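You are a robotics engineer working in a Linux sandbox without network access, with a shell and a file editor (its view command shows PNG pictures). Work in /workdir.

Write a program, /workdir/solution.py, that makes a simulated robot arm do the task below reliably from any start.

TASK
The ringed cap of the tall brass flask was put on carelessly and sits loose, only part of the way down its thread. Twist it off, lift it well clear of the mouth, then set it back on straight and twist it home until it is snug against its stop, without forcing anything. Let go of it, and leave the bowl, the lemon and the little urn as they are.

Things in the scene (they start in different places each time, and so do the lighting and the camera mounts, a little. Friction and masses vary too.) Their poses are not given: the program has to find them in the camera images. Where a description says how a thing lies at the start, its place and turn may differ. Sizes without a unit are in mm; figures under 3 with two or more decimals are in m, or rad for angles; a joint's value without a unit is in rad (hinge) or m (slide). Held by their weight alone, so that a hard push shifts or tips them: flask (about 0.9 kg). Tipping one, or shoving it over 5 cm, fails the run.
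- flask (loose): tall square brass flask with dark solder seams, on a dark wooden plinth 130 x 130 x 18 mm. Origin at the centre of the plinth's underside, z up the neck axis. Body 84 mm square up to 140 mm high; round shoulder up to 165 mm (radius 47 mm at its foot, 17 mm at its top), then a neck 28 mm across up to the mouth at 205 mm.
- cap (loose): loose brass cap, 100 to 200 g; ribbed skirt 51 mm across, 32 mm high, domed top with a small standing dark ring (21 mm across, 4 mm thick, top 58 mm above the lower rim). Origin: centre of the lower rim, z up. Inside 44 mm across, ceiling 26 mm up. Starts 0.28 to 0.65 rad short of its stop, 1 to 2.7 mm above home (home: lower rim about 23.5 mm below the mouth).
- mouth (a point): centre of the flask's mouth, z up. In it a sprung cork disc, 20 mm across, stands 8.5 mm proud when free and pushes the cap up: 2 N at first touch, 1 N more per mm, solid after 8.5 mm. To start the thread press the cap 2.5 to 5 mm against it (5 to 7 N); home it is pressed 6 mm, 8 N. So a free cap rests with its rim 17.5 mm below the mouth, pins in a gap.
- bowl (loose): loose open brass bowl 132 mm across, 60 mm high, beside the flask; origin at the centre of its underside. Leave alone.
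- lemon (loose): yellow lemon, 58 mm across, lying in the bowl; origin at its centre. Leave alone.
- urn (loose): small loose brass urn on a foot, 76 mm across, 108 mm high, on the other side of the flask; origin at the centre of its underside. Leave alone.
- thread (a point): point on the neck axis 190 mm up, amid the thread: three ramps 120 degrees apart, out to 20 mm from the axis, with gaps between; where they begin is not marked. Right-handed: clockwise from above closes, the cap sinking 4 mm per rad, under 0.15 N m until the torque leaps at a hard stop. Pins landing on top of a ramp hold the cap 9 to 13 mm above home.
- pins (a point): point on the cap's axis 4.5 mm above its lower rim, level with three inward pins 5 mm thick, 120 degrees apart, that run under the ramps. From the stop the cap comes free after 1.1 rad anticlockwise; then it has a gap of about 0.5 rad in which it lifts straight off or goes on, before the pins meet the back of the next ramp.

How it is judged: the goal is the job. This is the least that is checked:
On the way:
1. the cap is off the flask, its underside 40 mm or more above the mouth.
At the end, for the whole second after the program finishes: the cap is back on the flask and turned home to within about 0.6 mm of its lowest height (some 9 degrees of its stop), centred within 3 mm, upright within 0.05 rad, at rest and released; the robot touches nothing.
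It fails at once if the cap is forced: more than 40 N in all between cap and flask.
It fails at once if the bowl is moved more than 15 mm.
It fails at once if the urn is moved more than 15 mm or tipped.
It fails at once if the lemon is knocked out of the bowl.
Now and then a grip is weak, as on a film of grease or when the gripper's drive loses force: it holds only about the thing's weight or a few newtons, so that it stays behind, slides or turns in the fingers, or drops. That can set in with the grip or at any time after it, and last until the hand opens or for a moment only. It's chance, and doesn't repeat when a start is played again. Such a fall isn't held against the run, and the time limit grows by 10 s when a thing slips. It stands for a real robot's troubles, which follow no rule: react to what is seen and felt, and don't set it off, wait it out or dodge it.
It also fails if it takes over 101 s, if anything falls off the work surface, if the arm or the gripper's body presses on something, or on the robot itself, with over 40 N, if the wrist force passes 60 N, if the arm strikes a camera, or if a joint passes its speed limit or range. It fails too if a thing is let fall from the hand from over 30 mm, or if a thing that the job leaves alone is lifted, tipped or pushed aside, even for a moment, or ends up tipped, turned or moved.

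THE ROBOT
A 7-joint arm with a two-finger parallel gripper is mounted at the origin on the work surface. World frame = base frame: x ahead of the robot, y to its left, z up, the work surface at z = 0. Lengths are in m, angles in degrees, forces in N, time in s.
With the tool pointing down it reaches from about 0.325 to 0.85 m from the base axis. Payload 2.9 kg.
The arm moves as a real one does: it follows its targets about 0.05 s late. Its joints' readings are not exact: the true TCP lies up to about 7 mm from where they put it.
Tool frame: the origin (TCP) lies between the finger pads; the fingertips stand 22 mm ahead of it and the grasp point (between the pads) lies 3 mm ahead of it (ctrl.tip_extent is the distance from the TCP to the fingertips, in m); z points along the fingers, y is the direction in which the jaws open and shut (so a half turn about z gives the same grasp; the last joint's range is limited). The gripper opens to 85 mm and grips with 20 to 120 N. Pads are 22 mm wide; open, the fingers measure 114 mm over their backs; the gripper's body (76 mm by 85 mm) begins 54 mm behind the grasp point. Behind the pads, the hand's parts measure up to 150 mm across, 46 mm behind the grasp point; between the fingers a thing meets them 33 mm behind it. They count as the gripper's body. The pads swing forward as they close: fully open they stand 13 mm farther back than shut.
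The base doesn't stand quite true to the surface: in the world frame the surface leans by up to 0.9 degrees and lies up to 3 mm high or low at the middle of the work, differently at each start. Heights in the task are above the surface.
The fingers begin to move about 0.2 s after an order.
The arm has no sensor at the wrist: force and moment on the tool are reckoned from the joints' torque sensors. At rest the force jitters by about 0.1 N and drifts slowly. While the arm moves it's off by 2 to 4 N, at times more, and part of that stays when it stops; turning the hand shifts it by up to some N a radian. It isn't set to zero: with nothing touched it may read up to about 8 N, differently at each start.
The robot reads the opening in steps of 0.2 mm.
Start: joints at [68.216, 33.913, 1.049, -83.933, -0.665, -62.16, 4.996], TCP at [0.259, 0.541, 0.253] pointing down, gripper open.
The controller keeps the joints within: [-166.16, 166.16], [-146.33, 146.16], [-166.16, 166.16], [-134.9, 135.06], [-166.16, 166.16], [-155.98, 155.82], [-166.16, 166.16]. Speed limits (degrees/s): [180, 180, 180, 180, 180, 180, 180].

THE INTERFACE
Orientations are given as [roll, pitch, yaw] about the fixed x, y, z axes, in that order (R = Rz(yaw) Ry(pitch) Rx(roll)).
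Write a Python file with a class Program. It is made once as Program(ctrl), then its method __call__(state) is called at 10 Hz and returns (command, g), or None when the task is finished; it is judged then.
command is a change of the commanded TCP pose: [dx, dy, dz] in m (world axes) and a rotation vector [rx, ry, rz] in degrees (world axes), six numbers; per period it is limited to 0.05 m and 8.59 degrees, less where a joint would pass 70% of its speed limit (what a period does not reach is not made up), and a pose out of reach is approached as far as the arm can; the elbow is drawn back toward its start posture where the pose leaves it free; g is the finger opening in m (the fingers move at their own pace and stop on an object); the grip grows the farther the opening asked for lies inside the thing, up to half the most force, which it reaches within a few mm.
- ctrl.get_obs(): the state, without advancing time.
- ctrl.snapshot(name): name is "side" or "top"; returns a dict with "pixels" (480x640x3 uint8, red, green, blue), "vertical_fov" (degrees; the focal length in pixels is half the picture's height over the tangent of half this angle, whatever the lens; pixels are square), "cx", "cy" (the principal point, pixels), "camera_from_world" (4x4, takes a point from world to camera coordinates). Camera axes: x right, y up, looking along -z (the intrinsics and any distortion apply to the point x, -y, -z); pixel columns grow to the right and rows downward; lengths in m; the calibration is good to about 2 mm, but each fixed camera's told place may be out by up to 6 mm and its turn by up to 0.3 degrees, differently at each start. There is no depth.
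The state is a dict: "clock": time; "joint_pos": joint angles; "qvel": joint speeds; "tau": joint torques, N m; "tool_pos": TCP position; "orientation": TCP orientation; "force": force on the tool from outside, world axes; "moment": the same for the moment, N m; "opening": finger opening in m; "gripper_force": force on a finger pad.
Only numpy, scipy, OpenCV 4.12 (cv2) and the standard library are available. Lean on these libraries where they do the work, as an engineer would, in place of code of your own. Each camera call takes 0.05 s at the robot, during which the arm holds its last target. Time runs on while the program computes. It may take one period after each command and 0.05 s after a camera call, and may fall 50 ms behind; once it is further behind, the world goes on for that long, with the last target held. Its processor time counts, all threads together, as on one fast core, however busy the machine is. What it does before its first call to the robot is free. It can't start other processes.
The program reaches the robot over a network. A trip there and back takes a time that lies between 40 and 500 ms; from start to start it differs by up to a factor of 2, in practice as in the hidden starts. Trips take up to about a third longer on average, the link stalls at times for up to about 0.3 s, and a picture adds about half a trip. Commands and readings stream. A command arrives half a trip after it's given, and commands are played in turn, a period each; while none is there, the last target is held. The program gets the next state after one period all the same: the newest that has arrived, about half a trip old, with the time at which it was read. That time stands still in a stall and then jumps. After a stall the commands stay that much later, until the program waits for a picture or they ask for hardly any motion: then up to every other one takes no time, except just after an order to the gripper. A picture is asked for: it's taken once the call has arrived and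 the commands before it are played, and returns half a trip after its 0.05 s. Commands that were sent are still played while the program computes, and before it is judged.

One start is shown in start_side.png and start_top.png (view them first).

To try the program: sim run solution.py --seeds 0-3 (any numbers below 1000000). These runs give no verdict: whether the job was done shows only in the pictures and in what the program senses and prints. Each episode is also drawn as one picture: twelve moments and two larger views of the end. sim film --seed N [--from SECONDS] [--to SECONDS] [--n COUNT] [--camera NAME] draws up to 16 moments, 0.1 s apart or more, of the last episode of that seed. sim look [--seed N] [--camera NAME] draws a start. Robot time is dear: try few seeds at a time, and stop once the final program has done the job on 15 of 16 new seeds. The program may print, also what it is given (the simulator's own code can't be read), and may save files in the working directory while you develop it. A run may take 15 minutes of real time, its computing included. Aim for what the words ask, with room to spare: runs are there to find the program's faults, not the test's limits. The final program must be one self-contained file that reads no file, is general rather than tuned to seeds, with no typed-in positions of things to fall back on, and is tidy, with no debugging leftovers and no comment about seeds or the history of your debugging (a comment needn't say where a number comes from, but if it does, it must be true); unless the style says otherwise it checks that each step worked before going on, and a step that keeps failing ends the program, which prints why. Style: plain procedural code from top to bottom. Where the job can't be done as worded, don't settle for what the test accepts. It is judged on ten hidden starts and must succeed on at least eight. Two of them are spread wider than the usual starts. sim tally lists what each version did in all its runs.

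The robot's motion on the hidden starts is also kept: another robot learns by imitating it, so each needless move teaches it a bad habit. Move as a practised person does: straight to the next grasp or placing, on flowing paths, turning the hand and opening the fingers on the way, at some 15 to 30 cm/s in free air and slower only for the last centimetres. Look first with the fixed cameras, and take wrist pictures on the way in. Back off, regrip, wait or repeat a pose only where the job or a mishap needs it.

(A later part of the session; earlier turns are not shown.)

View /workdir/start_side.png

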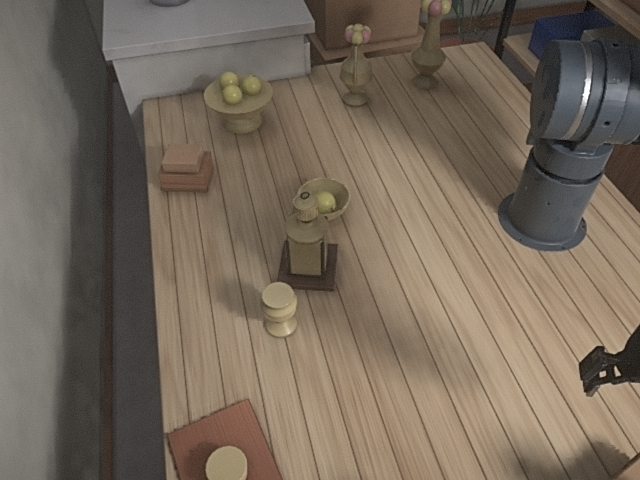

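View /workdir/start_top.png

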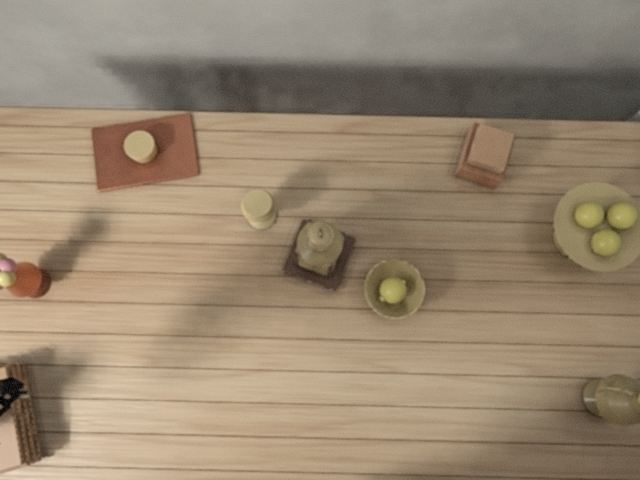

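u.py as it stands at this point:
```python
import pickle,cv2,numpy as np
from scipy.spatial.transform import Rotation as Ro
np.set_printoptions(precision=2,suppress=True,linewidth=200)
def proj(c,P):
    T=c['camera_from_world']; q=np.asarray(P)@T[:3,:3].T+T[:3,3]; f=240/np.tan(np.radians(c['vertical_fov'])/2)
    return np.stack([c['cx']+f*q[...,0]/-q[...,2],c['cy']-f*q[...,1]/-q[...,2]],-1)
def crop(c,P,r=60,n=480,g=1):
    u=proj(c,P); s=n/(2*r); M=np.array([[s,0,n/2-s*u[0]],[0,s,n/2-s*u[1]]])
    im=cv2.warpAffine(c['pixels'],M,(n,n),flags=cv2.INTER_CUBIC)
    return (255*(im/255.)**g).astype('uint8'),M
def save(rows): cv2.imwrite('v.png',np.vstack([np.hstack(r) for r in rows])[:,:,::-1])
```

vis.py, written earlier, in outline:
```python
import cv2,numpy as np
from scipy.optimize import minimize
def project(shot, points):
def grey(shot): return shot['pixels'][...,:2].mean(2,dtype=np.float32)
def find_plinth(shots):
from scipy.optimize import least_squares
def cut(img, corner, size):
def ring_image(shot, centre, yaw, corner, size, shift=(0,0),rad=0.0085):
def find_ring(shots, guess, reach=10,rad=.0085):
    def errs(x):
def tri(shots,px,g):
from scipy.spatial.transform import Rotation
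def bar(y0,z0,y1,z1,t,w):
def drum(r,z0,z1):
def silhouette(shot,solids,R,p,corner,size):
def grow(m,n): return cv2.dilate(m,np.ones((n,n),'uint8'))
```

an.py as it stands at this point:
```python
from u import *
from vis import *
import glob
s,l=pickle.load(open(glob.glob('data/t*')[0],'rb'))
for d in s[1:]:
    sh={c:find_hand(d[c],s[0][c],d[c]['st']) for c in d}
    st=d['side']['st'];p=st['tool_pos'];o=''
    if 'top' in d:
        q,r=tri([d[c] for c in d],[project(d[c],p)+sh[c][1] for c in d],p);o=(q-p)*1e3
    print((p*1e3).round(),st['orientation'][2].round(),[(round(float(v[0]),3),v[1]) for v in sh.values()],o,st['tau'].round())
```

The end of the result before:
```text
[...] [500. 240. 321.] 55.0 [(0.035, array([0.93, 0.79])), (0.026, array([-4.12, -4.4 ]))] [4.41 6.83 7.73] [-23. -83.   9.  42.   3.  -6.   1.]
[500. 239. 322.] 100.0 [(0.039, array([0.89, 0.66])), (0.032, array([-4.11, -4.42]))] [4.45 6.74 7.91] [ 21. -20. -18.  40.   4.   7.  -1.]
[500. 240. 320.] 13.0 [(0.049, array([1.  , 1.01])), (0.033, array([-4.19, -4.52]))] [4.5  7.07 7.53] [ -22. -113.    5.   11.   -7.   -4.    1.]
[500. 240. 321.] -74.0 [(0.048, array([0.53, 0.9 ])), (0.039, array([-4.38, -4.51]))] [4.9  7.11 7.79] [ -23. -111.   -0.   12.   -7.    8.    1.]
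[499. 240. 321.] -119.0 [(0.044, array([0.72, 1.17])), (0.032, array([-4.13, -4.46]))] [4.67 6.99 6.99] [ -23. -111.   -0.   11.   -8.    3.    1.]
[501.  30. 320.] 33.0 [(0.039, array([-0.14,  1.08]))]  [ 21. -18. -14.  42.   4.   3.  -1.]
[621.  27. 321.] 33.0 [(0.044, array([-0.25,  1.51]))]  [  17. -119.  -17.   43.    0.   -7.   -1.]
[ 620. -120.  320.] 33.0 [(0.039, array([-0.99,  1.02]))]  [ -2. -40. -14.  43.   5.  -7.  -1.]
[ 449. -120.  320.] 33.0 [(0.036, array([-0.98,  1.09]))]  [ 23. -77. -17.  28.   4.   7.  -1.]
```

```bash
cd /workdir; cat > an.py <<'E'
from u import *
from vis import *
import glob
for f in sorted(glob.glob('data/[qrst]*')):
  s,l=pickle.load(open(f,'rb'))
  d=s[1];C=['side','top'];ST=lambda d,c:d[c].get('st') or d['st']
  sh={c:find_hand(d[c],s[0][c],ST(d,c)) for c in C}
  p=ST(d,'top')['tool_pos']+[0,0,.05]
  q,r=tri([d[c] for c in C],[project(d[c],p)+sh[c][1] for c in C],p);o=q-p
  b=find_plinth([s[0][c] for c in C]);g=np.array([b[1],b[2],.2315]);S=[s[0][c] for c in C];rp,rr=tri(S,find_ring(S,g,rad=.0075)[2],g)
  print(f,(p*1e3).round(),o*1e3,'res',r,'ringres',rr,'ring z in arm frame',((rp-o)[2]*1e3).round(1),[round(float(sh[c][0]),3) for c in C])
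  for e in s[2:][-4:]:
    st=ST(e,'side');p2=st['tool_pos']+[0,0,.05];c,u=find_hand(e['side'],s[0]['side'],st)
    print('    ',(p2*1e3).round(),st['orientation'][2].round(),round(float(c),3),u-(project(e['side'],p2+o)-project(e['side'],p2))+r[:2])
E
python3 an.py
```

```text
data/q1.pkl [603. 203. 362.] [-2.69  8.06 13.57] res [ 1.91  0.46  0.88 -1.92] ringres [ 2.08  0.45  0.92 -1.87] ring z in arm frame 221.7 [0.034, 0.032]
     [602. 102. 363.] 64.0 0.033 [0.12 0.35]
     [603. 103. 363.] -0.0 0.053 [0.52 1.41]
     [602.   2. 362.] 70.0 0.037 [ 1.   -0.61]
data/r2.pkl [470. 220. 350.] [5.98 5.3  3.92] res [ 0.1   0.02  0.05 -0.09] ringres [-0.13 -0.04 -0.06  0.11] ring z in arm frame 216.1 [0.04, 0.027]
     [561.  30. 350.] 60.0 0.032 [-0.77  0.25]
     [560.  30. 420.] 111.0 0.04 [-0.33 -1.11]
     [560.  30. 350.] 25.0 0.05 [-0.22  0.18]
data/r3.pkl [470. 220. 350.] [-0.98  1.24  8.27] res [-0.76 -0.14 -0.38  0.73] ringres [-0.57 -0.16 -0.2   0.5 ] ring z in arm frame 218.7 [0.033, 0.027]
     [561.  30. 350.] 60.0 0.032 [-0.79 -0.58]
     [560.  30. 420.] 111.0 0.043 [-0.98 -1.7 ]
     [560.  30. 350.] 25.0 0.046 [-0.62 -0.36]
data/s4.pkl [451. 220. 351.] [-1.78  1.59  6.23] res [ 0.98  0.18  0.55 -0.87] ringres [ 0.77  0.24  0.35 -0.76] ring z in arm frame 218.1 [0.031, 0.044]
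     [560.  30. 351.] 30.0 0.044 [-0.64  0.91]
data/s5.pkl [480. 220. 350.] [-1.29  2.46  9.  ] res [-0.01 -0.   -0.01  0.01] ringres [ 0.3   0.06  0.14 -0.29] ring z in arm frame 219.6 [0.042, 0.032]
     [560.  29. 350.] 80.0 0.029 [-0.96  0.13]
data/s6.pkl [510. 220. 350.] [-2.73  2.9   5.51] res [-0.02 -0.   -0.01  0.02] ringres [-0.51 -0.12 -0.2   0.41] ring z in arm frame 223.5 [0.046, 0.025]
     [560.  30. 352.] 100.0 0.066 [-1.13 -1.04]
data/s7.pkl [540. 220. 350.] [-1.69  1.05  6.93] res [ 0.59  0.12  0.31 -0.56] ringres [ 0.47  0.09  0.23 -0.41] ring z in arm frame 222.1 [0.044, 0.04]
     [561.  30. 351.] 10.0 0.047 [-1.06  0.9 ]
data/s8.pkl [451. 221. 351.] [-0.66 -0.35 14.75] res [-0.68 -0.11 -0.35  0.58] ringres [-0.63 -0.12 -0.3   0.52] ring z in arm frame 223.0 [0.033, 0.041]
     [560.  30. 351.] 30.0 0.049 [-0.48  0.29]
data/s9.pkl [480. 220. 350.] [4.24 6.89 6.29] res [-1.57 -0.38 -0.78  1.47] ringres [-1.5  -0.48 -0.63  1.44] ring z in arm frame 217.3 [0.037, 0.024]
     [560.  29. 350.] 80.0 0.031 [-1.    0.81]
data/t10.pkl [501. 241. 370.] [4.17 6.57 6.93] res [-1.51 -0.37 -0.76  1.45] ringres [-1.5  -0.48 -0.63  1.44] ring z in arm frame 216.6 [0.036, 0.029]
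     [501.  30. 370.] 33.0 0.039 [-0.86  1.21]
     [621.  27. 371.] 33.0 0.044 [-0.27  1.59]
     [ 620. -120.  370.] 33.0 0.039 [-1.   1.5]
     [ 449. -120.  370.] 33.0 0.036 [-1.8   1.63]
```

```bash
cd /workdir; cp vis.py exp.py; cat >> exp.py <<'E'
import pickle,os
class Program:
    def __init__(s, ctrl):
        s.c=ctrl; s.log=[]; s.shots={}; s.p=np.array([.259,.541,.253]); s.yaw=np.radians(64.45); s.gap=.085; s.tag=''; s.g=s.run(); next(s.g)
    def __call__(s, st):
        s.st=st; s.log.append((s.tag,s.p.copy(),s.yaw,st))
        try: return next(s.g)
        except StopIteration:
            pickle.dump((s.shots,s.log),open('/workdir/data/e%d.pkl'%len(os.listdir('/workdir/data')),'wb'))
    def step(s,p=None,yaw=None):
        p=s.p if p is None else p; yaw=s.yaw if yaw is None else yaw
        c=np.r_[p-s.p,0,0,np.degrees(yaw-s.yaw)]; s.p=np.array(p); s.yaw=yaw
        yield c,s.gap
    def wait(s,n):
        for _ in range(n): yield from s.step()
    def move(s,pts,yaw,n):
        pts=np.vstack([s.p,pts]);L=np.r_[0,np.cumsum(np.linalg.norm(np.diff(pts,axis=0),axis=1)+1e-9)];y0=s.yaw
        for u in np.linspace(0,1,n+1)[1:]:
            w=3*u*u-2*u**3
            yield from s.step(np.array([np.interp(w*L[-1],L,pts[:,k]) for k in range(3)]),y0+(yaw-y0)*w)
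    def shot(s,n,key):
        d=s.c.snapshot(n);d['st']=s.c.get_obs();s.shots[key+n]=d;return d
    def run(s):
        yield
        S=[s.shot(n,'0') for n in('top','side')]
        b=find_plinth(S);g=np.array([b[1],b[2],.231]);sc,ry,px=find_ring(S,g,rad=.0075);ring,_=tri(S,px,g)
        s.tag='look';yield from s.move([np.clip(ring[0]-.05,.45,.55),np.clip(ring[1]+.15,.19,.32),.29],np.radians(55),20)
        yield from s.wait(2)
        H=[s.shot(n,'1') for n in('top','side')];p=H[0]['st']['tool_pos']+.05*UP
        q,_=tri(H,[project(h,p)+find_hand(h,e,h['st'])[1] for h,e in zip(H,S)],p);off=q-p
        G=ring-off+(.033-.0475)*UP+[-.0012,0,0];print('ring',ring,off,G,np.degrees(ry));s.shots['info']=dict(ring=ring,off=off,G=G,ry=ry)
        u=np.linspace(0,1,20)[:,None];hov=G+.04*UP;mid=np.r_[G[:2],s.p[2]]
        s.tag='appr';yield from s.move(np.vstack([(1-u)**2*s.p+2*u*(1-u)*mid+u*u*hov,G]),np.radians(35),20)
        yield from s.wait(4);s.shot('side','2')
        s.tag='grip';s.gap=.048;yield from s.wait(12);s.shot('side','3')
        s.tag='open';y0=s.yaw;m0=s.st['moment'][2]
        while s.yaw-y0<1.5:
            t=s.yaw-y0;t+=min(.05 if t<.8 else .02,.015+t*.4)
            yield from s.step(G+UP*min(.002,.004*t),y0+t)
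            if t>.8 and s.st['moment'][2]-m0<-.25:break
        yb=np.radians(s.st['orientation'][2]);print('back',yb-y0,s.yaw-y0)
        s.tag='back';yield from s.move(s.p,yb-.25,6)
        s.tag='lift';yield from s.move(G+.075*UP,s.yaw,12);yield from s.wait(2);s.shot('side','4')
        s.tag='down';yield from s.move(G+.027*UP,s.yaw,8);f0=s.st['force'][2]
        while s.p[2]>G[2]+.0005:
            yield from s.step(s.p-.0006*UP)
            if s.st['force'][2]-f0>13: print('blocked');yield from s.move(s.p+.003*UP,s.yaw,3);return
        s.tag='close';ys=yb-1.6;zh=G[2]-.004*(y0-ys);m0=s.st['moment'][2];y1=s.yaw;z1=s.p[2]
        while s.yaw>ys-.3:
            y=s.yaw-min(.05 if s.yaw>ys+.2 else .015,.015+(y1-s.yaw)*.4)
            yield from s.step(np.r_[G[:2],np.interp(y,[ys,y1],[zh-.0003,z1])],y)
            if s.st['moment'][2]-m0>.4:break
        print('stop',np.radians(s.st['orientation'][2])-ys)
        s.tag='hold';yield from s.wait(5);s.tag='rel';s.gap=.085;yield from s.wait(7)
        yield from s.move(G+.08*UP,s.yaw,10);yield from s.wait(2);s.shot('side','5')
E
cat > show.py <<'E'
from u import *
import sys
s,l=pickle.load(open(sys.argv[1],'rb'));G=s['info']['G']
for tag,p,y,st in l:
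    if tag in sys.argv[2:] or (len(sys.argv)==2 and tag not in('','look')):
        print('%-5s %5.2f cz %6.1f cy %6.1f | y %6.1f'%(tag,st['clock'],(p-G)[2]*1e3,np.degrees(y),st['orientation'][2]),((st['tool_pos']-G)*1e3).round(1),'F',st['force'].round(1),'M',st['moment'],'%.1f %.1f'%(st['opening']*1e3,st['gripper_force']))
save([[crop(s[k],s['info']['ring']+[0,0,.02],55,600,.7)[0] for k in ks] for ks in(('0side','2side','3side'),('4side','5side' if '5side' in s else '4side','1side'))])
E
sim run exp.py --seeds 9; python3 show.py $(ls -t data/e* | head -1)
```

View /workdir/v.png

```text
seed 9: ran (23.89 s, 0.14 s of it while the program computed)
  peaks (forces smoothed over 0.04 s; joint_speed as a share of its limit): {'wrist_N': 41.1, 'joint_speed': 0.23}
  printed:
    ring [0.60493701 0.06266106 0.22358558] [0.00449703 0.00669513 0.00629583] [0.59923998 0.05596593 0.20278975] 59.03079522086734
    back 0.7263584936702261 0.8265600000000006
    stop 0.33004203952767597
seed 9 drawn, picture: /workdir/pics/film_12_9.png
1 run
appr   3.58 cz   87.2 cy   54.9 | y   54.9 [-48.7 156.9  88.1] F [-0.5 -0.8 -2.5] M [ 0.08 -0.24  0.07] 85.0 0.0
appr   3.67 cz   87.2 cy   54.4 | y   54.9 [-48.6 156.9  88.1] F [-0.7 -0.8 -2.1] M [ 0.06 -0.21  0.05] 85.0 0.0
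appr   3.77 cz   87.1 cy   53.8 | y   54.9 [-48.  156.   88.2] F [-0.9 -1.6 -2.3] M [ 0.11 -0.23  0.14] 85.0 0.0
appr   3.87 cz   86.9 cy   52.9 | y   54.5 [-46.7 152.7  88. ] F [-1.2 -1.4 -2.1] M [ 0.13 -0.19  0.14] 85.0 0.0
appr   3.97 cz   86.6 cy   51.9 | y   53.9 [-44.3 146.5  88.1] F [-1.3 -0.5 -1.3] M [ 0.05 -0.16  0.03] 85.0 0.0
appr   4.08 cz   86.0 cy   50.7 | y   53.1 [-41.2 137.8  88. ] F [-0.3 -0.  -2.5] M [ 0.05 -0.22  0.01] 85.0 0.0
appr   4.16 cz   85.1 cy   49.4 | y   52.4 [-38.4 129.7  88.1] F [-2.  -1.3 -2.1] M [ 0.13 -0.25  0.13] 85.0 0.0
appr   4.28 cz   83.6 cy   48.0 | y   50.9 [-33.7 112.2  88.1] F [-1.5 -1.2 -0.7] M [ 0.01 -0.19  0.04] 85.0 0.0
appr   4.38 cz   81.5 cy   46.5 | y   49.9 [-31.6 101.7  86.6] F [-1.8  1.  -1.8] M [ 0.12 -0.21 -0.01] 85.0 0.0
appr   4.47 cz   78.5 cy   45.0 | y   48.4 [-28.6  86.4  84.5] F [-1.5 -0.7 -2.4] M [ 0.04 -0.28  0.05] 85.0 0.0
appr   4.58 cz   74.3 cy   43.5 | y   46.9 [-25.   70.2  81.7] F [-2.  -0.8 -0.9] M [ 0.04 -0.14  0.08] 85.0 0.0
appr   4.67 cz   68.4 cy   42.0 | y   45.4 [-20.5  54.5  78. ] F [-0.3 -2.9 -1.6] M [ 0.11 -0.17  0.28] 85.0 0.0
appr   4.78 cz   59.8 cy   40.6 | y   43.7 [-15.   38.   73.8] F [-3.   0.3 -1.6] M [-0.02 -0.26 -0.05] 85.0 0.0
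appr   4.88 cz   47.9 cy   39.3 | y   42.5 [-9.6 26.1 70.3] F [-1.5 -1.8  0.4] M [ 0.08 -0.04  0.19] 85.0 0.0
appr   4.97 cz   34.7 cy   38.1 | y   41.2 [-4.8 14.1 64.3] F [-1.5 -2.1 -0.7] M [-0.   -0.11  0.14] 85.0 0.0
appr   5.08 cz   23.1 cy   37.1 | y   39.7 [ 2.3  2.5 54. ] F [-1.3 -1.7 -0.7] M [-0.05 -0.09  0.08] 85.0 0.0
appr   5.17 cz   13.5 cy   36.2 | y   38.5 [ 5.1 -0.8 42.7] F [-1.8 -2.5 -0.9] M [-0.06 -0.22  0.13] 85.0 0.0
appr   5.27 cz    6.2 cy   35.6 | y   37.6 [ 2.3  0.3 28.7] F [-3.1 -2.  -1.5] M [ 0.14 -0.12  0.29] 85.0 0.0
appr   5.38 cz    1.6 cy   35.1 | y   36.4 [ 1.  -1.  15.8] F [-0.9 -2.9 -2.5] M [ 0.04 -0.2   0.26] 85.0 0.0
appr   5.47 cz    0.0 cy   35.0 | y   35.7 [ 0.9 -1.1  8.7] F [-2.  -3.3 -2.4] M [ 0.1  -0.26  0.35] 85.0 0.0
appr   5.58 cz    0.0 cy   35.0 | y   35.1 [ 0.5 -1.4  2.9] F [-2.2 -0.9 -1. ] M [ 0.03 -0.11  0.11] 85.0 0.0
appr   5.67 cz    0.0 cy   35.0 | y   34.8 [ 0.1 -1.7  0.6] F [-0.9 -2.1 -1.7] M [ 0.04 -0.11  0.2 ] 85.0 0.0
appr   5.78 cz    0.0 cy   35.0 | y   34.7 [-0.1 -1.6  0.5] F [-1.1 -2.5 -1.2] M [ 0.02 -0.16  0.21] 85.0 0.0
appr   5.88 cz    0.0 cy   35.0 | y   34.8 [-0.7  1.4 -0.8] F [-2.7 -2.4 -2.3] M [ 0.05 -0.26  0.26] 85.0 0.0
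grip   6.31 cz    0.0 cy   35.0 | y   34.9 [-0.1  0.1 -2.4] F [-2.1 -3.  -1.9] M [ 0.08 -0.28  0.32] 85.0 0.0
grip   6.41 cz    0.0 cy   35.0 | y   34.9 [-0.1 -0.1 -2.4] F [-2.3 -2.7 -2.3] M [ 0.07 -0.26  0.3 ] 85.0 0.0
grip   6.49 cz    0.0 cy   35.0 | y   34.9 [ 0.5  0.  -1.1] F [-0.7 -2.4 -1.9] M [ 0.05 -0.21  0.23] 85.0 0.0
grip   6.60 cz    0.0 cy   35.0 | y   35.0 [0.7 0.3 0.1] F [-2.  -1.7 -1.9] M [ 0.03 -0.22  0.18] 83.6 0.0
grip   6.67 cz    0.0 cy   35.0 | y   34.9 [0.3 0.2 0.2] F [-1.5 -1.9 -1.8] M [ 0.04 -0.2   0.19] 73.9 0.0
grip   6.81 cz    0.0 cy   35.0 | y   34.9 [0.3 0.1 0.3] F [-1.8 -2.2 -2. ] M [ 0.04 -0.24  0.22] 54.9 0.0
grip   6.90 cz    0.0 cy   35.0 | y   34.9 [0.2 0.1 0.5] F [-3.5 -1.5  0.9] M [0.23 0.05 0.25] 49.1 57.4
grip   7.02 cz    0.0 cy   35.0 | y   34.9 [0.2 0.1 0.5] F [-3.2 -1.9  1. ] M [ 0.2  -0.07  0.26] 49.1 57.4
grip   7.10 cz    0.0 cy   35.0 | y   35.0 [0.2 0.1 0.5] F [-2.5 -1.9  1.2] M [ 0.2  -0.13  0.26] 49.1 57.4
grip   7.20 cz    0.0 cy   35.0 | y   35.0 [0.2 0.1 0.5] F [-2.1 -1.9  1.2] M [ 0.22 -0.21  0.27] 49.1 57.5
grip   7.30 cz    0.0 cy   35.0 | y   35.0 [0.2 0.1 0.5] F [-1.8 -1.6  1.1] M [ 0.23 -0.31  0.26] 49.1 57.5
grip   7.41 cz    0.0 cy   35.0 | y   34.9 [0.2 0.1 0.3] F [-3.8 -1.9  1.6] M [0.22 0.06 0.28] 49.1 57.5
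open   7.82 cz    0.1 cy   35.9 | y   35.0 [0.2 0.2 0.3] F [-3.3 -1.4  1.7] M [ 0.27 -0.03  0.26] 49.1 57.5
open   7.92 cz    0.1 cy   37.1 | y   35.0 [0.2 0.2 0.3] F [-3.4 -1.5  1.6] M [ 0.26 -0.03  0.26] 49.1 57.5
open   8.02 cz    0.3 cy   38.7 | y   35.4 [0.5 0.  0.2] F [-2.7 -2.1  1.3] M [ 0.33 -0.22  0.32] 49.1 57.5
open   8.12 cz    0.4 cy   41.1 | y   36.6 [0.4 0.  0.3] F [-2.7 -2.3  1.6] M [ 0.21 -0.2   0.29] 49.1 57.5
open   8.22 cz    0.6 cy   44.0 | y   38.3 [0.5 0.1 0.5] F [-3.2 -0.8  1.2] M [ 0.23 -0.28  0.16] 49.1 57.5
open   8.32 cz    0.8 cy   46.8 | y   40.5 [0.5 0.1 0.7] F [-2.6 -1.7  0.2] M [ 0.27 -0.34  0.23] 49.1 57.4
open   8.42 cz    1.0 cy   49.7 | y   43.0 [0.5 0.1 0.9] F [-2.1 -0.9  0.3] M [ 0.29 -0.25  0.17] 49.1 57.4
open   8.52 cz    1.2 cy   52.6 | y   45.8 [0.5 0.2 1.1] F [-2.2 -0.7  0.7] M [ 0.28 -0.22  0.12] 49.1 57.4
open   8.62 cz    1.4 cy   55.4 | y   48.7 [0.4 0.1 1.2] F [-1.6 -0.1  0. ] M [ 0.15 -0.17  0.04] 49.1 51.8
open   8.72 cz    1.6 cy   58.3 | y   51.6 [ 0.3 -0.   1.3] F [-0.4 -0.3 -1. ] M [ 0.12 -0.19  0.05] 49.9 22.2
open   8.82 cz    1.8 cy   61.2 | y   54.7 [ 0.3 -0.1  1.5] F [-0.8 -0.5 -1.9] M [ 0.12 -0.25  0.05] 49.9 21.6
open   8.93 cz    2.0 cy   64.0 | y   57.5 [ 0.2 -0.2  1.6] F [-0.4 -1.2 -2.8] M [ 0.17 -0.29  0.11] 49.9 21.6
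open   9.02 cz    2.0 cy   66.9 | y   60.2 [ 0.2 -0.2  1.8] F [-0.5 -0.2 -2.4] M [ 0.14 -0.25  0.01] 49.9 21.6
open   9.08 cz    2.0 cy   69.8 | y   62.1 [ 0.2 -0.2  2. ] F [-1.4 -0.6 -1. ] M [ 0.15 -0.16  0.04] 49.9 21.6
open   9.22 cz    2.0 cy   72.6 | y   65.9 [ 0.3 -0.2  2.3] F [-1.2 -1.1  0.8] M [ 0.13 -0.04  0.07] 49.9 21.6
open   9.32 cz    2.0 cy   75.5 | y   69.0 [ 0.3 -0.3  2.4] F [-1.1  0.8 -1.4] M [ 0.17 -0.22 -0.09] 49.9 21.6
open   9.42 cz    2.0 cy   78.3 | y   71.6 [ 0.3 -0.2  2.3] F [-1.   0.  -1.1] M [ 0.21 -0.18 -0.01] 49.9 21.6
open   9.52 cz    2.0 cy   81.2 | y   74.5 [ 0.3 -0.2  2.3] F [-0.6 -0.5 -1. ] M [ 0.23 -0.15  0.05] 49.9 21.6
open   9.59 cz    2.0 cy   82.4 | y   76.6 [ 0.3 -0.2  2.3] F [-1.5 -0.3 -0.7] M [ 0.22 -0.16 -0.02] 49.9 21.6
back   9.69 cz    2.0 cy   80.9 | y   79.5 [ 0.3 -0.3  2.4] F [-1.6 -0.4 -0. ] M [ 0.18 -0.1  -0.06] 49.9 21.6
back   9.82 cz    2.0 cy   77.2 | y   81.9 [ 0.3 -0.3  2.5] F [-1.4  0.7 -0.1] M [ 0.11 -0.09 -0.12] 49.9 21.6
back   9.92 cz    2.0 cy   72.3 | y   81.6 [ 0.3 -0.4  2.4] F [-1.4  2.5 -0.9] M [ 0.33 -0.1  -0.14] 49.9 21.6
back  10.01 cz    2.0 cy   67.5 | y   78.9 [-1.  -2.6  3.1] F [ 0.7  1.9 -2.5] M [ 0.46 -0.54 -0.09] 49.1 54.5
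back  10.09 cz    2.0 cy   63.8 | y   75.2 [-1.5 -3.3  5. ] F [-1.2 -0.2 -3.7] M [ 0.24 -0.21 -0.  ] 49.1 54.9
back  10.22 cz    2.0 cy   62.3 | y   69.2 [-0.7 -3.1  6. ] F [-3.5  0.7 -3.4] M [ 0.31  0.21 -0.02] 49.1 55.0
lift  10.31 cz    3.4 cy   62.3 | y   65.8 [-0.5 -3.2  5.5] F [-3.2 -0.2 -2.8] M [0.31 0.12 0.09] 49.1 55.1
lift  10.42 cz    7.4 cy   62.3 | y   63.1 [ 0.  -2.7  5.3] F [-2.4  0.1 -2.7] M [0.29 0.14 0.13] 49.1 55.1
lift  10.51 cz   13.4 cy   62.3 | y   62.4 [ 1.1 -2.4  5.3] F [-4.1 -0.9 -4. ] M [0.04 0.16 0.04] 49.1 55.0
lift  10.62 cz   20.9 cy   62.3 | y   62.3 [ 1.3 -1.8  7.1] F [-1.4 -2.3 -4.3] M [-0.15 -0.28  0.06] 49.1 54.9
lift  10.69 cz   29.5 cy   62.3 | y   62.3 [ 0.9 -1.3  8.9] F [-0.8 -1.3 -3.1] M [-0.06 -0.22  0.02] 49.1 54.9
lift  10.80 cz   38.5 cy   62.3 | y   62.3 [-0.4 -0.9 11.5] F [-0.1 -2.9 -4.1] M [-0.19 -0.4   0.1 ] 49.1 54.9
lift  10.92 cz   47.5 cy   62.3 | y   62.3 [-1.  -0.3 20.8] F [-1.2 -0.4 -4.3] M [ 0.09 -0.18  0.01] 49.1 55.1
lift  11.03 cz   56.1 cy   62.3 | y   62.2 [-0.3 -0.2 33.8] F [-0.9 -1.4 -4.8] M [ 0.15 -0.3   0.1 ] 49.1 55.1
lift  11.11 cz   63.6 cy   62.3 | y   62.2 [ 0.3 -0.4 43.5] F [-1.  -1.4 -2.6] M [ 0.08 -0.15  0.1 ] 49.1 55.1
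lift  11.22 cz   69.6 cy   62.3 | y   62.2 [ 0.2 -0.5 53.9] F [-1.  -1.5 -3.3] M [ 0.1  -0.17  0.1 ] 49.1 55.1
lift  11.32 cz   73.6 cy   62.3 | y   62.2 [ 0.  -0.7 61.9] F [-1.  -0.6 -3.2] M [ 0.06 -0.16  0.02] 49.1 55.1
lift  11.42 cz   75.0 cy   62.3 | y   62.2 [-0.1 -0.9 68.5] F [-0.9 -1.7 -2.7] M [ 0.04 -0.11  0.09] 49.1 55.1
lift  11.52 cz   75.0 cy   62.3 | y   62.3 [ 0.   0.6 73.1] F [-1.  -1.7 -3.9] M [ 0.14 -0.23  0.13] 49.1 55.1
lift  11.60 cz   75.0 cy   62.3 | y   62.3 [ 0.1  1.5 75.2] F [-1.1 -1.6 -3.2] M [ 0.13 -0.19  0.12] 49.1 55.1
down  12.03 cz   72.9 cy   62.3 | y   62.3 [ 0.1  1.1 75.6] F [-1.1 -2.  -4.2] M [ 0.16 -0.25  0.15] 49.1 55.1
down  12.12 cz   67.5 cy   62.3 | y   62.2 [ 0.1  0.2 75.5] F [-1.7 -1.7 -3.8] M [ 0.09 -0.22  0.09] 49.1 55.1
down  12.21 cz   59.8 cy   62.3 | y   62.2 [ 0.1  0.1 75.6] F [-1.4 -1.5 -3.4] M [ 0.08 -0.18  0.08] 49.1 55.1
down  12.33 cz   51.0 cy   62.3 | y   62.2 [ 0.6  0.3 75.5] F [-2.1 -0.9 -3.7] M [ 0.07 -0.1   0.03] 49.1 55.1
down  12.43 cz   42.2 cy   62.3 | y   62.2 [ 4.   0.9 73.1] F [-1.2 -2.3 -0.6] M [ 0.09 -0.14  0.16] 49.1 55.0
down  12.54 cz   34.5 cy   62.3 | y   62.2 [ 2.3  0.9 59.5] F [-0.5 -2.2 -4.2] M [ 0.07 -0.18  0.14] 49.1 55.1
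down  12.63 cz   29.1 cy   62.3 | y   62.2 [ 0.7  0.9 47.5] F [-1.7 -0.7 -3.2] M [ 0.12 -0.09  0.07] 49.1 55.1
down  12.72 cz   27.0 cy   62.3 | y   62.0 [ 0.4 -1.6 38.3] F [-1.7 -2.1 -3.8] M [ 0.06 -0.17  0.09] 49.1 55.1
down  12.82 cz   26.4 cy   62.3 | y   62.0 [ 0.3 -2.3 31.2] F [-2.2 -2.7 -3.3] M [ 0.07 -0.14  0.15] 49.1 55.1
down  12.93 cz   25.8 cy   62.3 | y   62.1 [ 0.1 -0.8 27. ] F [-0.9 -2.1 -2.4] M [ 0.08 -0.01  0.17] 49.1 55.1
down  13.03 cz   25.2 cy   62.3 | y   62.2 [ 0.3 -0.3 26.6] F [-1.1 -1.9 -2.8] M [ 0.09 -0.1   0.15] 49.1 55.1
down  13.12 cz   24.6 cy   62.3 | y   62.2 [ 0.6 -0.  26.7] F [-1.  -1.8 -2.6] M [ 0.07 -0.08  0.12] 49.1 55.1
down  13.22 cz   24.0 cy   62.3 | y   62.2 [ 1.   0.2 26.7] F [-1.4 -2.6 -3.2] M [ 0.13 -0.16  0.18] 49.1 55.1
down  13.33 cz   23.4 cy   62.3 | y   62.2 [ 0.5  0.2 26.2] F [-2.1 -1.7 -3.1] M [ 0.08 -0.13  0.08] 49.1 55.1
down  13.43 cz   22.8 cy   62.3 | y   62.2 [ 0.1  0.1 24.7] F [-2.1 -1.4 -3.2] M [ 0.07 -0.16  0.06] 49.1 55.1
down  13.53 cz   22.2 cy   62.3 | y   62.2 [ 0.1  0.1 23.7] F [-1.6 -1.5 -3.3] M [ 0.09 -0.17  0.08] 49.1 55.1
down  13.62 cz   21.6 cy   62.3 | y   62.2 [ 0.2  0.1 23.1] F [-1.8 -1.2 -3.9] M [ 0.1  -0.23  0.04] 49.1 55.1
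down  13.73 cz   21.0 cy   62.3 | y   62.2 [ 0.2  0.1 22.7] F [-1.3 -1.7 -4.1] M [ 0.13 -0.24  0.11] 49.1 55.1
down  13.82 cz   20.4 cy   62.3 | y   62.2 [ 0.3  0.1 22.2] F [-1.5 -1.7 -3.8] M [ 0.1  -0.21  0.11] 49.1 55.1
down  13.93 cz   19.8 cy   62.3 | y   62.2 [ 0.3  0.1 21.6] F [-1.2 -1.7 -4.1] M [ 0.12 -0.22  0.11] 49.1 55.1
down  14.03 cz   19.2 cy   62.3 | y   62.2 [ 0.3  0.1 20.9] F [-1.1 -1.5 -3.9] M [ 0.11 -0.21  0.1 ] 49.1 55.1
down  14.13 cz   18.6 cy   62.3 | y   62.2 [ 0.3  0.1 20.3] F [-1.2 -1.4 -3.4] M [ 0.09 -0.17  0.09] 49.1 55.1
down  14.24 cz   18.0 cy   62.3 | y   62.2 [ 0.3  0.1 19.7] F [-0.9 -1.1 -3.8] M [ 0.09 -0.19  0.07] 49.1 55.1
down  14.34 cz   17.4 cy   62.3 | y   62.2 [ 0.3  0.1 19.1] F [-0.2 -1.1 -4.5] M [ 0.11 -0.24  0.1 ] 49.1 55.1
down  14.44 cz   16.8 cy   62.3 | y   62.2 [ 0.3  0.1 18.5] F [-0.3 -2.  -3.9] M [ 0.12 -0.18  0.16] 49.1 55.1
down  14.53 cz   16.2 cy   62.3 | y   62.2 [ 0.3  0.1 17.9] F [-0.7 -1.9 -3.5] M [ 0.11 -0.16  0.14] 49.1 55.1
down  14.62 cz   15.6 cy   62.3 | y   62.2 [ 0.3  0.1 17.4] F [-0.5 -1.7 -3.6] M [ 0.11 -0.16  0.14] 49.1 55.1
down  14.72 cz   15.0 cy   62.3 | y   62.2 [ 0.3  0.1 16.8] F [-0.9 -1.6 -2.9] M [ 0.08 -0.1   0.11] 49.1 55.1
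down  14.83 cz   14.4 cy   62.3 | y   62.2 [ 0.3  0.1 16.1] F [-1.4 -1.4 -2.8] M [ 0.07 -0.12  0.07] 49.1 55.1
down  14.93 cz   13.8 cy   62.3 | y   62.2 [ 0.3  0.1 15.5] F [-0.9 -1.2 -2.8] M [ 0.07 -0.1   0.07] 49.1 55.1
down  15.03 cz   13.2 cy   62.3 | y   62.2 [ 0.3  0.1 15. ] F [-1.2 -1.2 -2.6] M [ 0.06 -0.1   0.07] 49.1 55.1
down  15.14 cz   12.6 cy   62.3 | y   62.2 [ 0.3  0.1 14.3] F [-0.7 -0.4 -2.5] M [ 0.03 -0.08  0.01] 49.1 55.1
down  15.23 cz   12.0 cy   62.3 | y   62.2 [ 0.3  0.1 13.7] F [-0.9 -0.9 -2.2] M [ 0.03 -0.05  0.04] 49.1 55.1
down  15.32 cz   11.4 cy   62.3 | y   62.2 [ 0.3  0.1 13.2] F [-1.1 -0.8 -3.2] M [ 0.05 -0.14  0.03] 49.1 55.1
down  15.44 cz   10.8 cy   62.3 | y   62.2 [ 0.3  0.1 12.5] F [-1.1 -0.4 -2.9] M [ 0.03 -0.11 -0.01] 49.1 55.1
down  15.54 cz   10.2 cy   62.3 | y   62.2 [ 0.3  0.1 11.9] F [-0.9 -1.4 -2.8] M [ 0.06 -0.12  0.09] 49.1 55.0
down  15.62 cz    9.6 cy   62.3 | y   62.2 [ 0.4  0.  11.5] F [-0.8 -1.4 -2.1] M [ 0.03 -0.14  0.08] 49.1 55.1
down  15.73 cz    9.0 cy   62.3 | y   62.2 [ 0.5 -0.2 10.9] F [ 0.3 -1.6 -2.2] M [-0.18 -0.2   0.04] 49.1 55.0
down  15.83 cz    8.4 cy   62.3 | y   62.2 [ 0.4 -0.4 10.3] F [ 0.3 -1.9 -2.2] M [-0.29 -0.22  0.03] 49.1 55.0
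down  15.93 cz    7.8 cy   62.3 | y   62.2 [ 0.4 -0.4  9.7] F [ 0.4 -2.3 -2.4] M [-0.34 -0.28  0.04] 49.1 55.0
down  16.03 cz    7.2 cy   62.3 | y   62.3 [ 0.5 -0.5  9.2] F [-0.3 -3.4 -1.2] M [-0.42 -0.23  0.09] 49.1 55.0
down  16.12 cz    6.6 cy   62.3 | y   62.3 [ 0.5 -0.6  8.7] F [-0.4 -3.6 -0.7] M [-0.58 -0.24  0.07] 49.1 55.1
down  16.24 cz    6.0 cy   62.3 | y   62.2 [0.1 0.2 7.6] F [-1.5 -2.3 -2.1] M [-0.38 -0.22  0.01] 49.1 55.1
down  16.34 cz    5.4 cy   62.3 | y   62.2 [0.1 0.2 7. ] F [-1.3 -3.2 -1.7] M [-0.43 -0.21  0.06] 49.1 55.1
down  16.44 cz    4.8 cy   62.3 | y   62.2 [0.2 0.3 6.4] F [-1.3 -3.  -1.7] M [-0.42 -0.19  0.04] 49.1 55.1
down  16.54 cz    4.2 cy   62.3 | y   62.2 [0.2 0.4 5.8] F [-1.3 -3.7 -2.1] M [-0.39 -0.23  0.1 ] 49.1 55.1
down  16.64 cz    3.6 cy   62.3 | y   62.3 [0.2 0.5 5.2] F [-1.5 -3.6 -3. ] M [-0.34 -0.29  0.11] 49.1 55.1
down  16.71 cz    3.0 cy   62.3 | y   62.3 [0.2 0.6 4.7] F [-1.1 -3.4 -3. ] M [-0.32 -0.25  0.12] 49.1 55.1
down  16.82 cz    2.4 cy   62.3 | y   62.2 [0.1 0.3 4.1] F [-1.5 -1.9 -2.8] M [ 0.01 -0.16  0.09] 49.1 55.1
down  16.93 cz    1.8 cy   62.3 | y   62.3 [0.2 0.3 3.6] F [-1.6 -2.  -0.9] M [ 0.02 -0.    0.12] 49.1 55.2
down  17.02 cz    1.2 cy   62.3 | y   62.2 [0.2 0.3 3.2] F [-2.  -2.1 -0.7] M [0.07 0.   0.13] 49.1 55.3
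down  17.09 cz    0.6 cy   62.3 | y   62.2 [0.3 0.3 2.8] F [-2.3 -2.  -0.5] M [ 0.1  -0.02  0.12] 49.1 55.3
down  17.23 cz    0.0 cy   62.3 | y   62.2 [0.3 0.2 1.9] F [-2.2 -1.4 -0.3] M [ 0.15 -0.06  0.11] 49.1 55.4
close 17.33 cz   -0.0 cy   61.4 | y   62.2 [0.3 0.2 1.4] F [-2.3 -1.2  0.5] M [ 0.2  -0.02  0.11] 49.1 55.5
close 17.43 cz   -0.1 cy   60.2 | y   62.2 [0.4 0.2 0.9] F [-2.  -1.1  1.7] M [0.16 0.06 0.1 ] 49.1 55.5
close 17.52 cz   -0.2 cy   58.5 | y   62.3 [0.4 0.1 0.4] F [-1.5 -0.5  2.8] M [0.17 0.08 0.07] 49.1 55.5
close 17.62 cz   -0.3 cy   56.2 | y   61.4 [0.3 0.  0.2] F [ 0.3 -0.3  2.8] M [ 0.14 -0.36  0.05] 49.1 55.5
close 17.73 cz   -0.4 cy   53.3 | y   59.9 [-0.7 -0.3 -0.5] F [1.  0.2 4.1] M [ 0.06 -0.34 -0.01] 49.1 55.5
close 17.82 cz   -0.6 cy   50.5 | y   58.1 [-1.4 -0.3 -1.2] F [2.7 0.3 4.3] M [ 0.24 -1.16  0.01] 49.1 55.6
close 17.93 cz   -0.7 cy   47.6 | y   55.6 [-2.5 -0.4 -2. ] F [ 1.2 -0.1  4.3] M [ 0.22 -0.72  0.06] 49.1 55.8
close 18.02 cz   -0.9 cy   44.7 | y   52.8 [-2.5 -0.3 -2.2] F [ 0.2 -0.5  6. ] M [ 0.18 -0.27  0.11] 49.1 55.8
close 18.14 cz   -1.0 cy   41.9 | y   49.4 [-2.5 -0.3 -2.6] F [-1.7 -1.2  4.9] M [ 0.16 -0.24  0.15] 49.1 55.9
close 18.21 cz   -1.1 cy   39.0 | y   47.5 [-2.4 -0.4 -2.7] F [-1.3 -1.5  5.4] M [ 0.13 -0.12  0.18] 49.1 55.9
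close 18.32 cz   -1.3 cy   36.1 | y   44.2 [-2.3 -0.4 -2.9] F [-2.1 -1.8  5. ] M [ 0.07 -0.08  0.18] 49.1 55.9
close 18.43 cz   -1.4 cy   33.3 | y   41.3 [-2.  -0.5 -3.1] F [-2.5 -2.5  5.4] M [ 0.05 -0.01  0.23] 49.1 55.9
close 18.52 cz   -1.6 cy   30.4 | y   38.4 [-1.8 -0.5 -3.2] F [-2.2 -2.2  5.8] M [0.02 0.05 0.21] 49.1 55.9
close 18.64 cz   -1.7 cy   27.5 | y   35.1 [-1.5 -0.5 -3.4] F [-3.5 -1.9  4.7] M [-0.04 -0.1   0.19] 49.1 55.9
close 18.74 cz   -1.8 cy   24.7 | y   32.2 [-1.3 -0.5 -3.5] F [-3.3 -2.2  6.5] M [-0.03  0.06  0.23] 49.1 55.9
close 18.83 cz   -2.0 cy   21.8 | y   29.6 [-1.  -0.5 -3.6] F [-3.  -3.1  6.5] M [-0.01  0.07  0.31] 49.1 55.9
close 18.91 cz   -2.1 cy   18.9 | y   27.5 [-0.9 -0.5 -3.7] F [-3.9 -3.3  6.6] M [-0.    0.05  0.36] 49.1 55.9
close 19.02 cz   -2.3 cy   16.1 | y   24.1 [-0.6 -0.6 -3.9] F [-3.8 -4.   6.5] M [-0.01  0.05  0.43] 49.1 55.9
close 19.14 cz   -2.4 cy   13.2 | y   20.8 [-0.5 -0.5 -4.1] F [-4.3 -3.4  6.9] M [0.   0.24 0.38] 49.1 56.0
close 19.21 cz   -2.5 cy   10.4 | y   18.9 [-0.5 -0.5 -4.2] F [-4.4 -2.6  6.4] M [-0.01  0.29  0.31] 49.1 56.0
close 19.33 cz   -2.7 cy    7.5 | y   15.3 [-0.4 -0.4 -4.3] F [-6.3 -2.1  9.1] M [0.07 0.65 0.37] 49.1 56.3
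close 19.43 cz   -2.8 cy    4.6 | y   12.4 [-0.3 -0.3 -4.4] F [-8.4 -2.  11.3] M [0.19 0.94 0.46] 49.1 56.6
close 19.53 cz   -3.0 cy    1.8 | y    9.6 [-0.4 -0.2 -4.4] F [-6.3 -2.3 11.1] M [0.23 0.64 0.46] 49.1 56.5
close 19.62 cz   -3.1 cy   -1.1 | y    7.2 [-0.4 -0.2 -4.4] F [-7.9 -1.5 13.3] M [0.29 0.81 0.46] 49.1 56.7
close 19.73 cz   -3.3 cy   -4.0 | y    3.9 [-0.4 -0.1 -4.4] F [-8.2 -1.7 13.6] M [0.3  0.84 0.51] 49.1 56.8
hold  19.83 cz   -3.3 cy   -4.0 | y    1.0 [-0.4 -0.1 -4.4] F [-8.5 -1.8 14.7] M [0.33 0.93 0.55] 49.1 56.9
hold  19.93 cz   -3.3 cy   -4.0 | y   -1.8 [-0.4 -0.1 -4.4] F [-9.7 -1.5 15.3] M [0.34 0.93 0.72] 49.1 57.0
hold  20.03 cz   -3.3 cy   -4.0 | y   -3.8 [ 0.3 -0.2 -4.4] F [-7.3 -1.4 16.2] M [0.11 0.51 0.73] 49.1 57.0
hold  20.13 cz   -3.3 cy   -4.0 | y   -4.1 [ 0.3 -0.2 -4.4] F [-6.6 -1.9 14.9] M [0.14 0.38 0.75] 49.1 56.9
hold  20.24 cz   -3.3 cy   -4.0 | y   -4.1 [ 0.3  0.1 -4.5] F [-10.   -7.2  21.1] M [-1.03  1.02  0.65] 49.1 57.4
rel   20.33 cz   -3.3 cy   -4.0 | y   -4.1 [ 0.8  0.6 -4.6] F [-12.1  -6.6  27.9] M [-0.86  1.59  0.58] 49.1 58.1
rel   20.43 cz   -3.3 cy   -4.0 | y   -4.1 [ 1.4  0.8 -4.8] F [-15.1  -5.3  35.1] M [-0.72  1.96  0.58] 49.1 58.8
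rel   20.52 cz   -3.3 cy   -4.0 | y   -4.1 [ 2.   1.  -4.8] F [-16.2  -6.1  38.4] M [-0.59  2.15  0.65] 49.1 59.2
rel   20.63 cz   -3.3 cy   -4.0 | y   -4.1 [ 2.2  1.1 -4.8] F [-12.1  -6.   35.3] M [-0.62  1.42  0.61] 49.1 58.8
rel   20.73 cz   -3.3 cy   -4.0 | y   -4.1 [ 0.5  2.7 -8.1] F [-2.3 -3.6 -2.8] M [-0.06 -0.29  0.43] 57.2 0.0
rel   20.82 cz   -3.3 cy   -4.0 | y   -4.0 [-0.9  4.  -9.6] F [-3.9 -3.8 -0.3] M [ 0.16 -0.14  0.55] 70.4 0.0
rel   20.86 cz   -3.3 cy   -4.0 | y   -4.0 [-0.5  3.3 -9.1] F [-3.  -3.3 -0.3] M [ 0.09 -0.16  0.45] 76.0 0.0
rel   21.03 cz   -0.9 cy   -4.0 | y   -4.0 [ 0.7  1.2 -5. ] F [-3.7 -3.1 -1.8] M [-0.03 -0.25  0.46] 85.0 0.0
rel   21.12 cz    5.4 cy   -4.0 | y   -4.0 [ 0.9  0.6 -3.6] F [-4.2 -2.8 -2.7] M [-0.11 -0.32  0.46] 85.0 0.0
rel   21.23 cz   14.7 cy   -4.0 | y   -4.1 [ 0.9  0.3 -3. ] F [-4.4 -2.5 -3.8] M [-0.17 -0.36  0.45] 85.0 0.0
rel   21.31 cz   26.1 cy   -4.0 | y   -4.1 [ 1.6  0.3 -2. ] F [-3.3 -3.1 -3.1] M [-0.07 -0.34  0.47] 85.0 0.0
rel   21.43 cz   38.4 cy   -4.0 | y   -4.1 [-1.9 -0.4  3.3] F [-3.7 -2.6 -2.4] M [-0.05 -0.24  0.41] 85.0 0.0
rel   21.53 cz   50.7 cy   -4.0 | y   -4.1 [-4.5 -0.9 12.8] F [-5.  -1.9 -3.8] M [-0.16 -0.31  0.42] 85.0 0.0
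rel   21.63 cz   62.0 cy   -4.0 | y   -4.1 [-2.  -0.5 26.6] F [-4.7 -2.8 -2.3] M [-0.06 -0.33  0.51] 85.0 0.0
rel   21.73 cz   71.3 cy   -4.0 | y   -4.0 [-0.6 -0.2 40.4] F [-4.3 -3.  -2.8] M [-0.1  -0.34  0.5 ] 85.0 0.0
rel   21.84 cz   77.7 cy   -4.0 | y   -4.0 [-0.2 -0.1 54. ] F [-3.6 -2.2 -2.3] M [-0.11 -0.28  0.4 ] 85.0 0.0
rel   21.94 cz   80.0 cy   -4.0 | y   -4.0 [ 0.1 -0.  65. ] F [-4.1 -2.6 -2.5] M [-0.11 -0.31  0.45] 85.0 0.0
rel   22.03 cz   80.0 cy   -4.0 | y   -4.0 [ 0.3  0.  73.2] F [-3.7 -3.2 -1.4] M [-0.02 -0.23  0.47] 85.0 0.0
rel   22.14 cz   80.0 cy   -4.0 | y   -4.0 [ 0.4  0.  79.5] F [-3.4 -2.6 -1.8] M [-0.08 -0.26  0.42] 85.0 0.0
```

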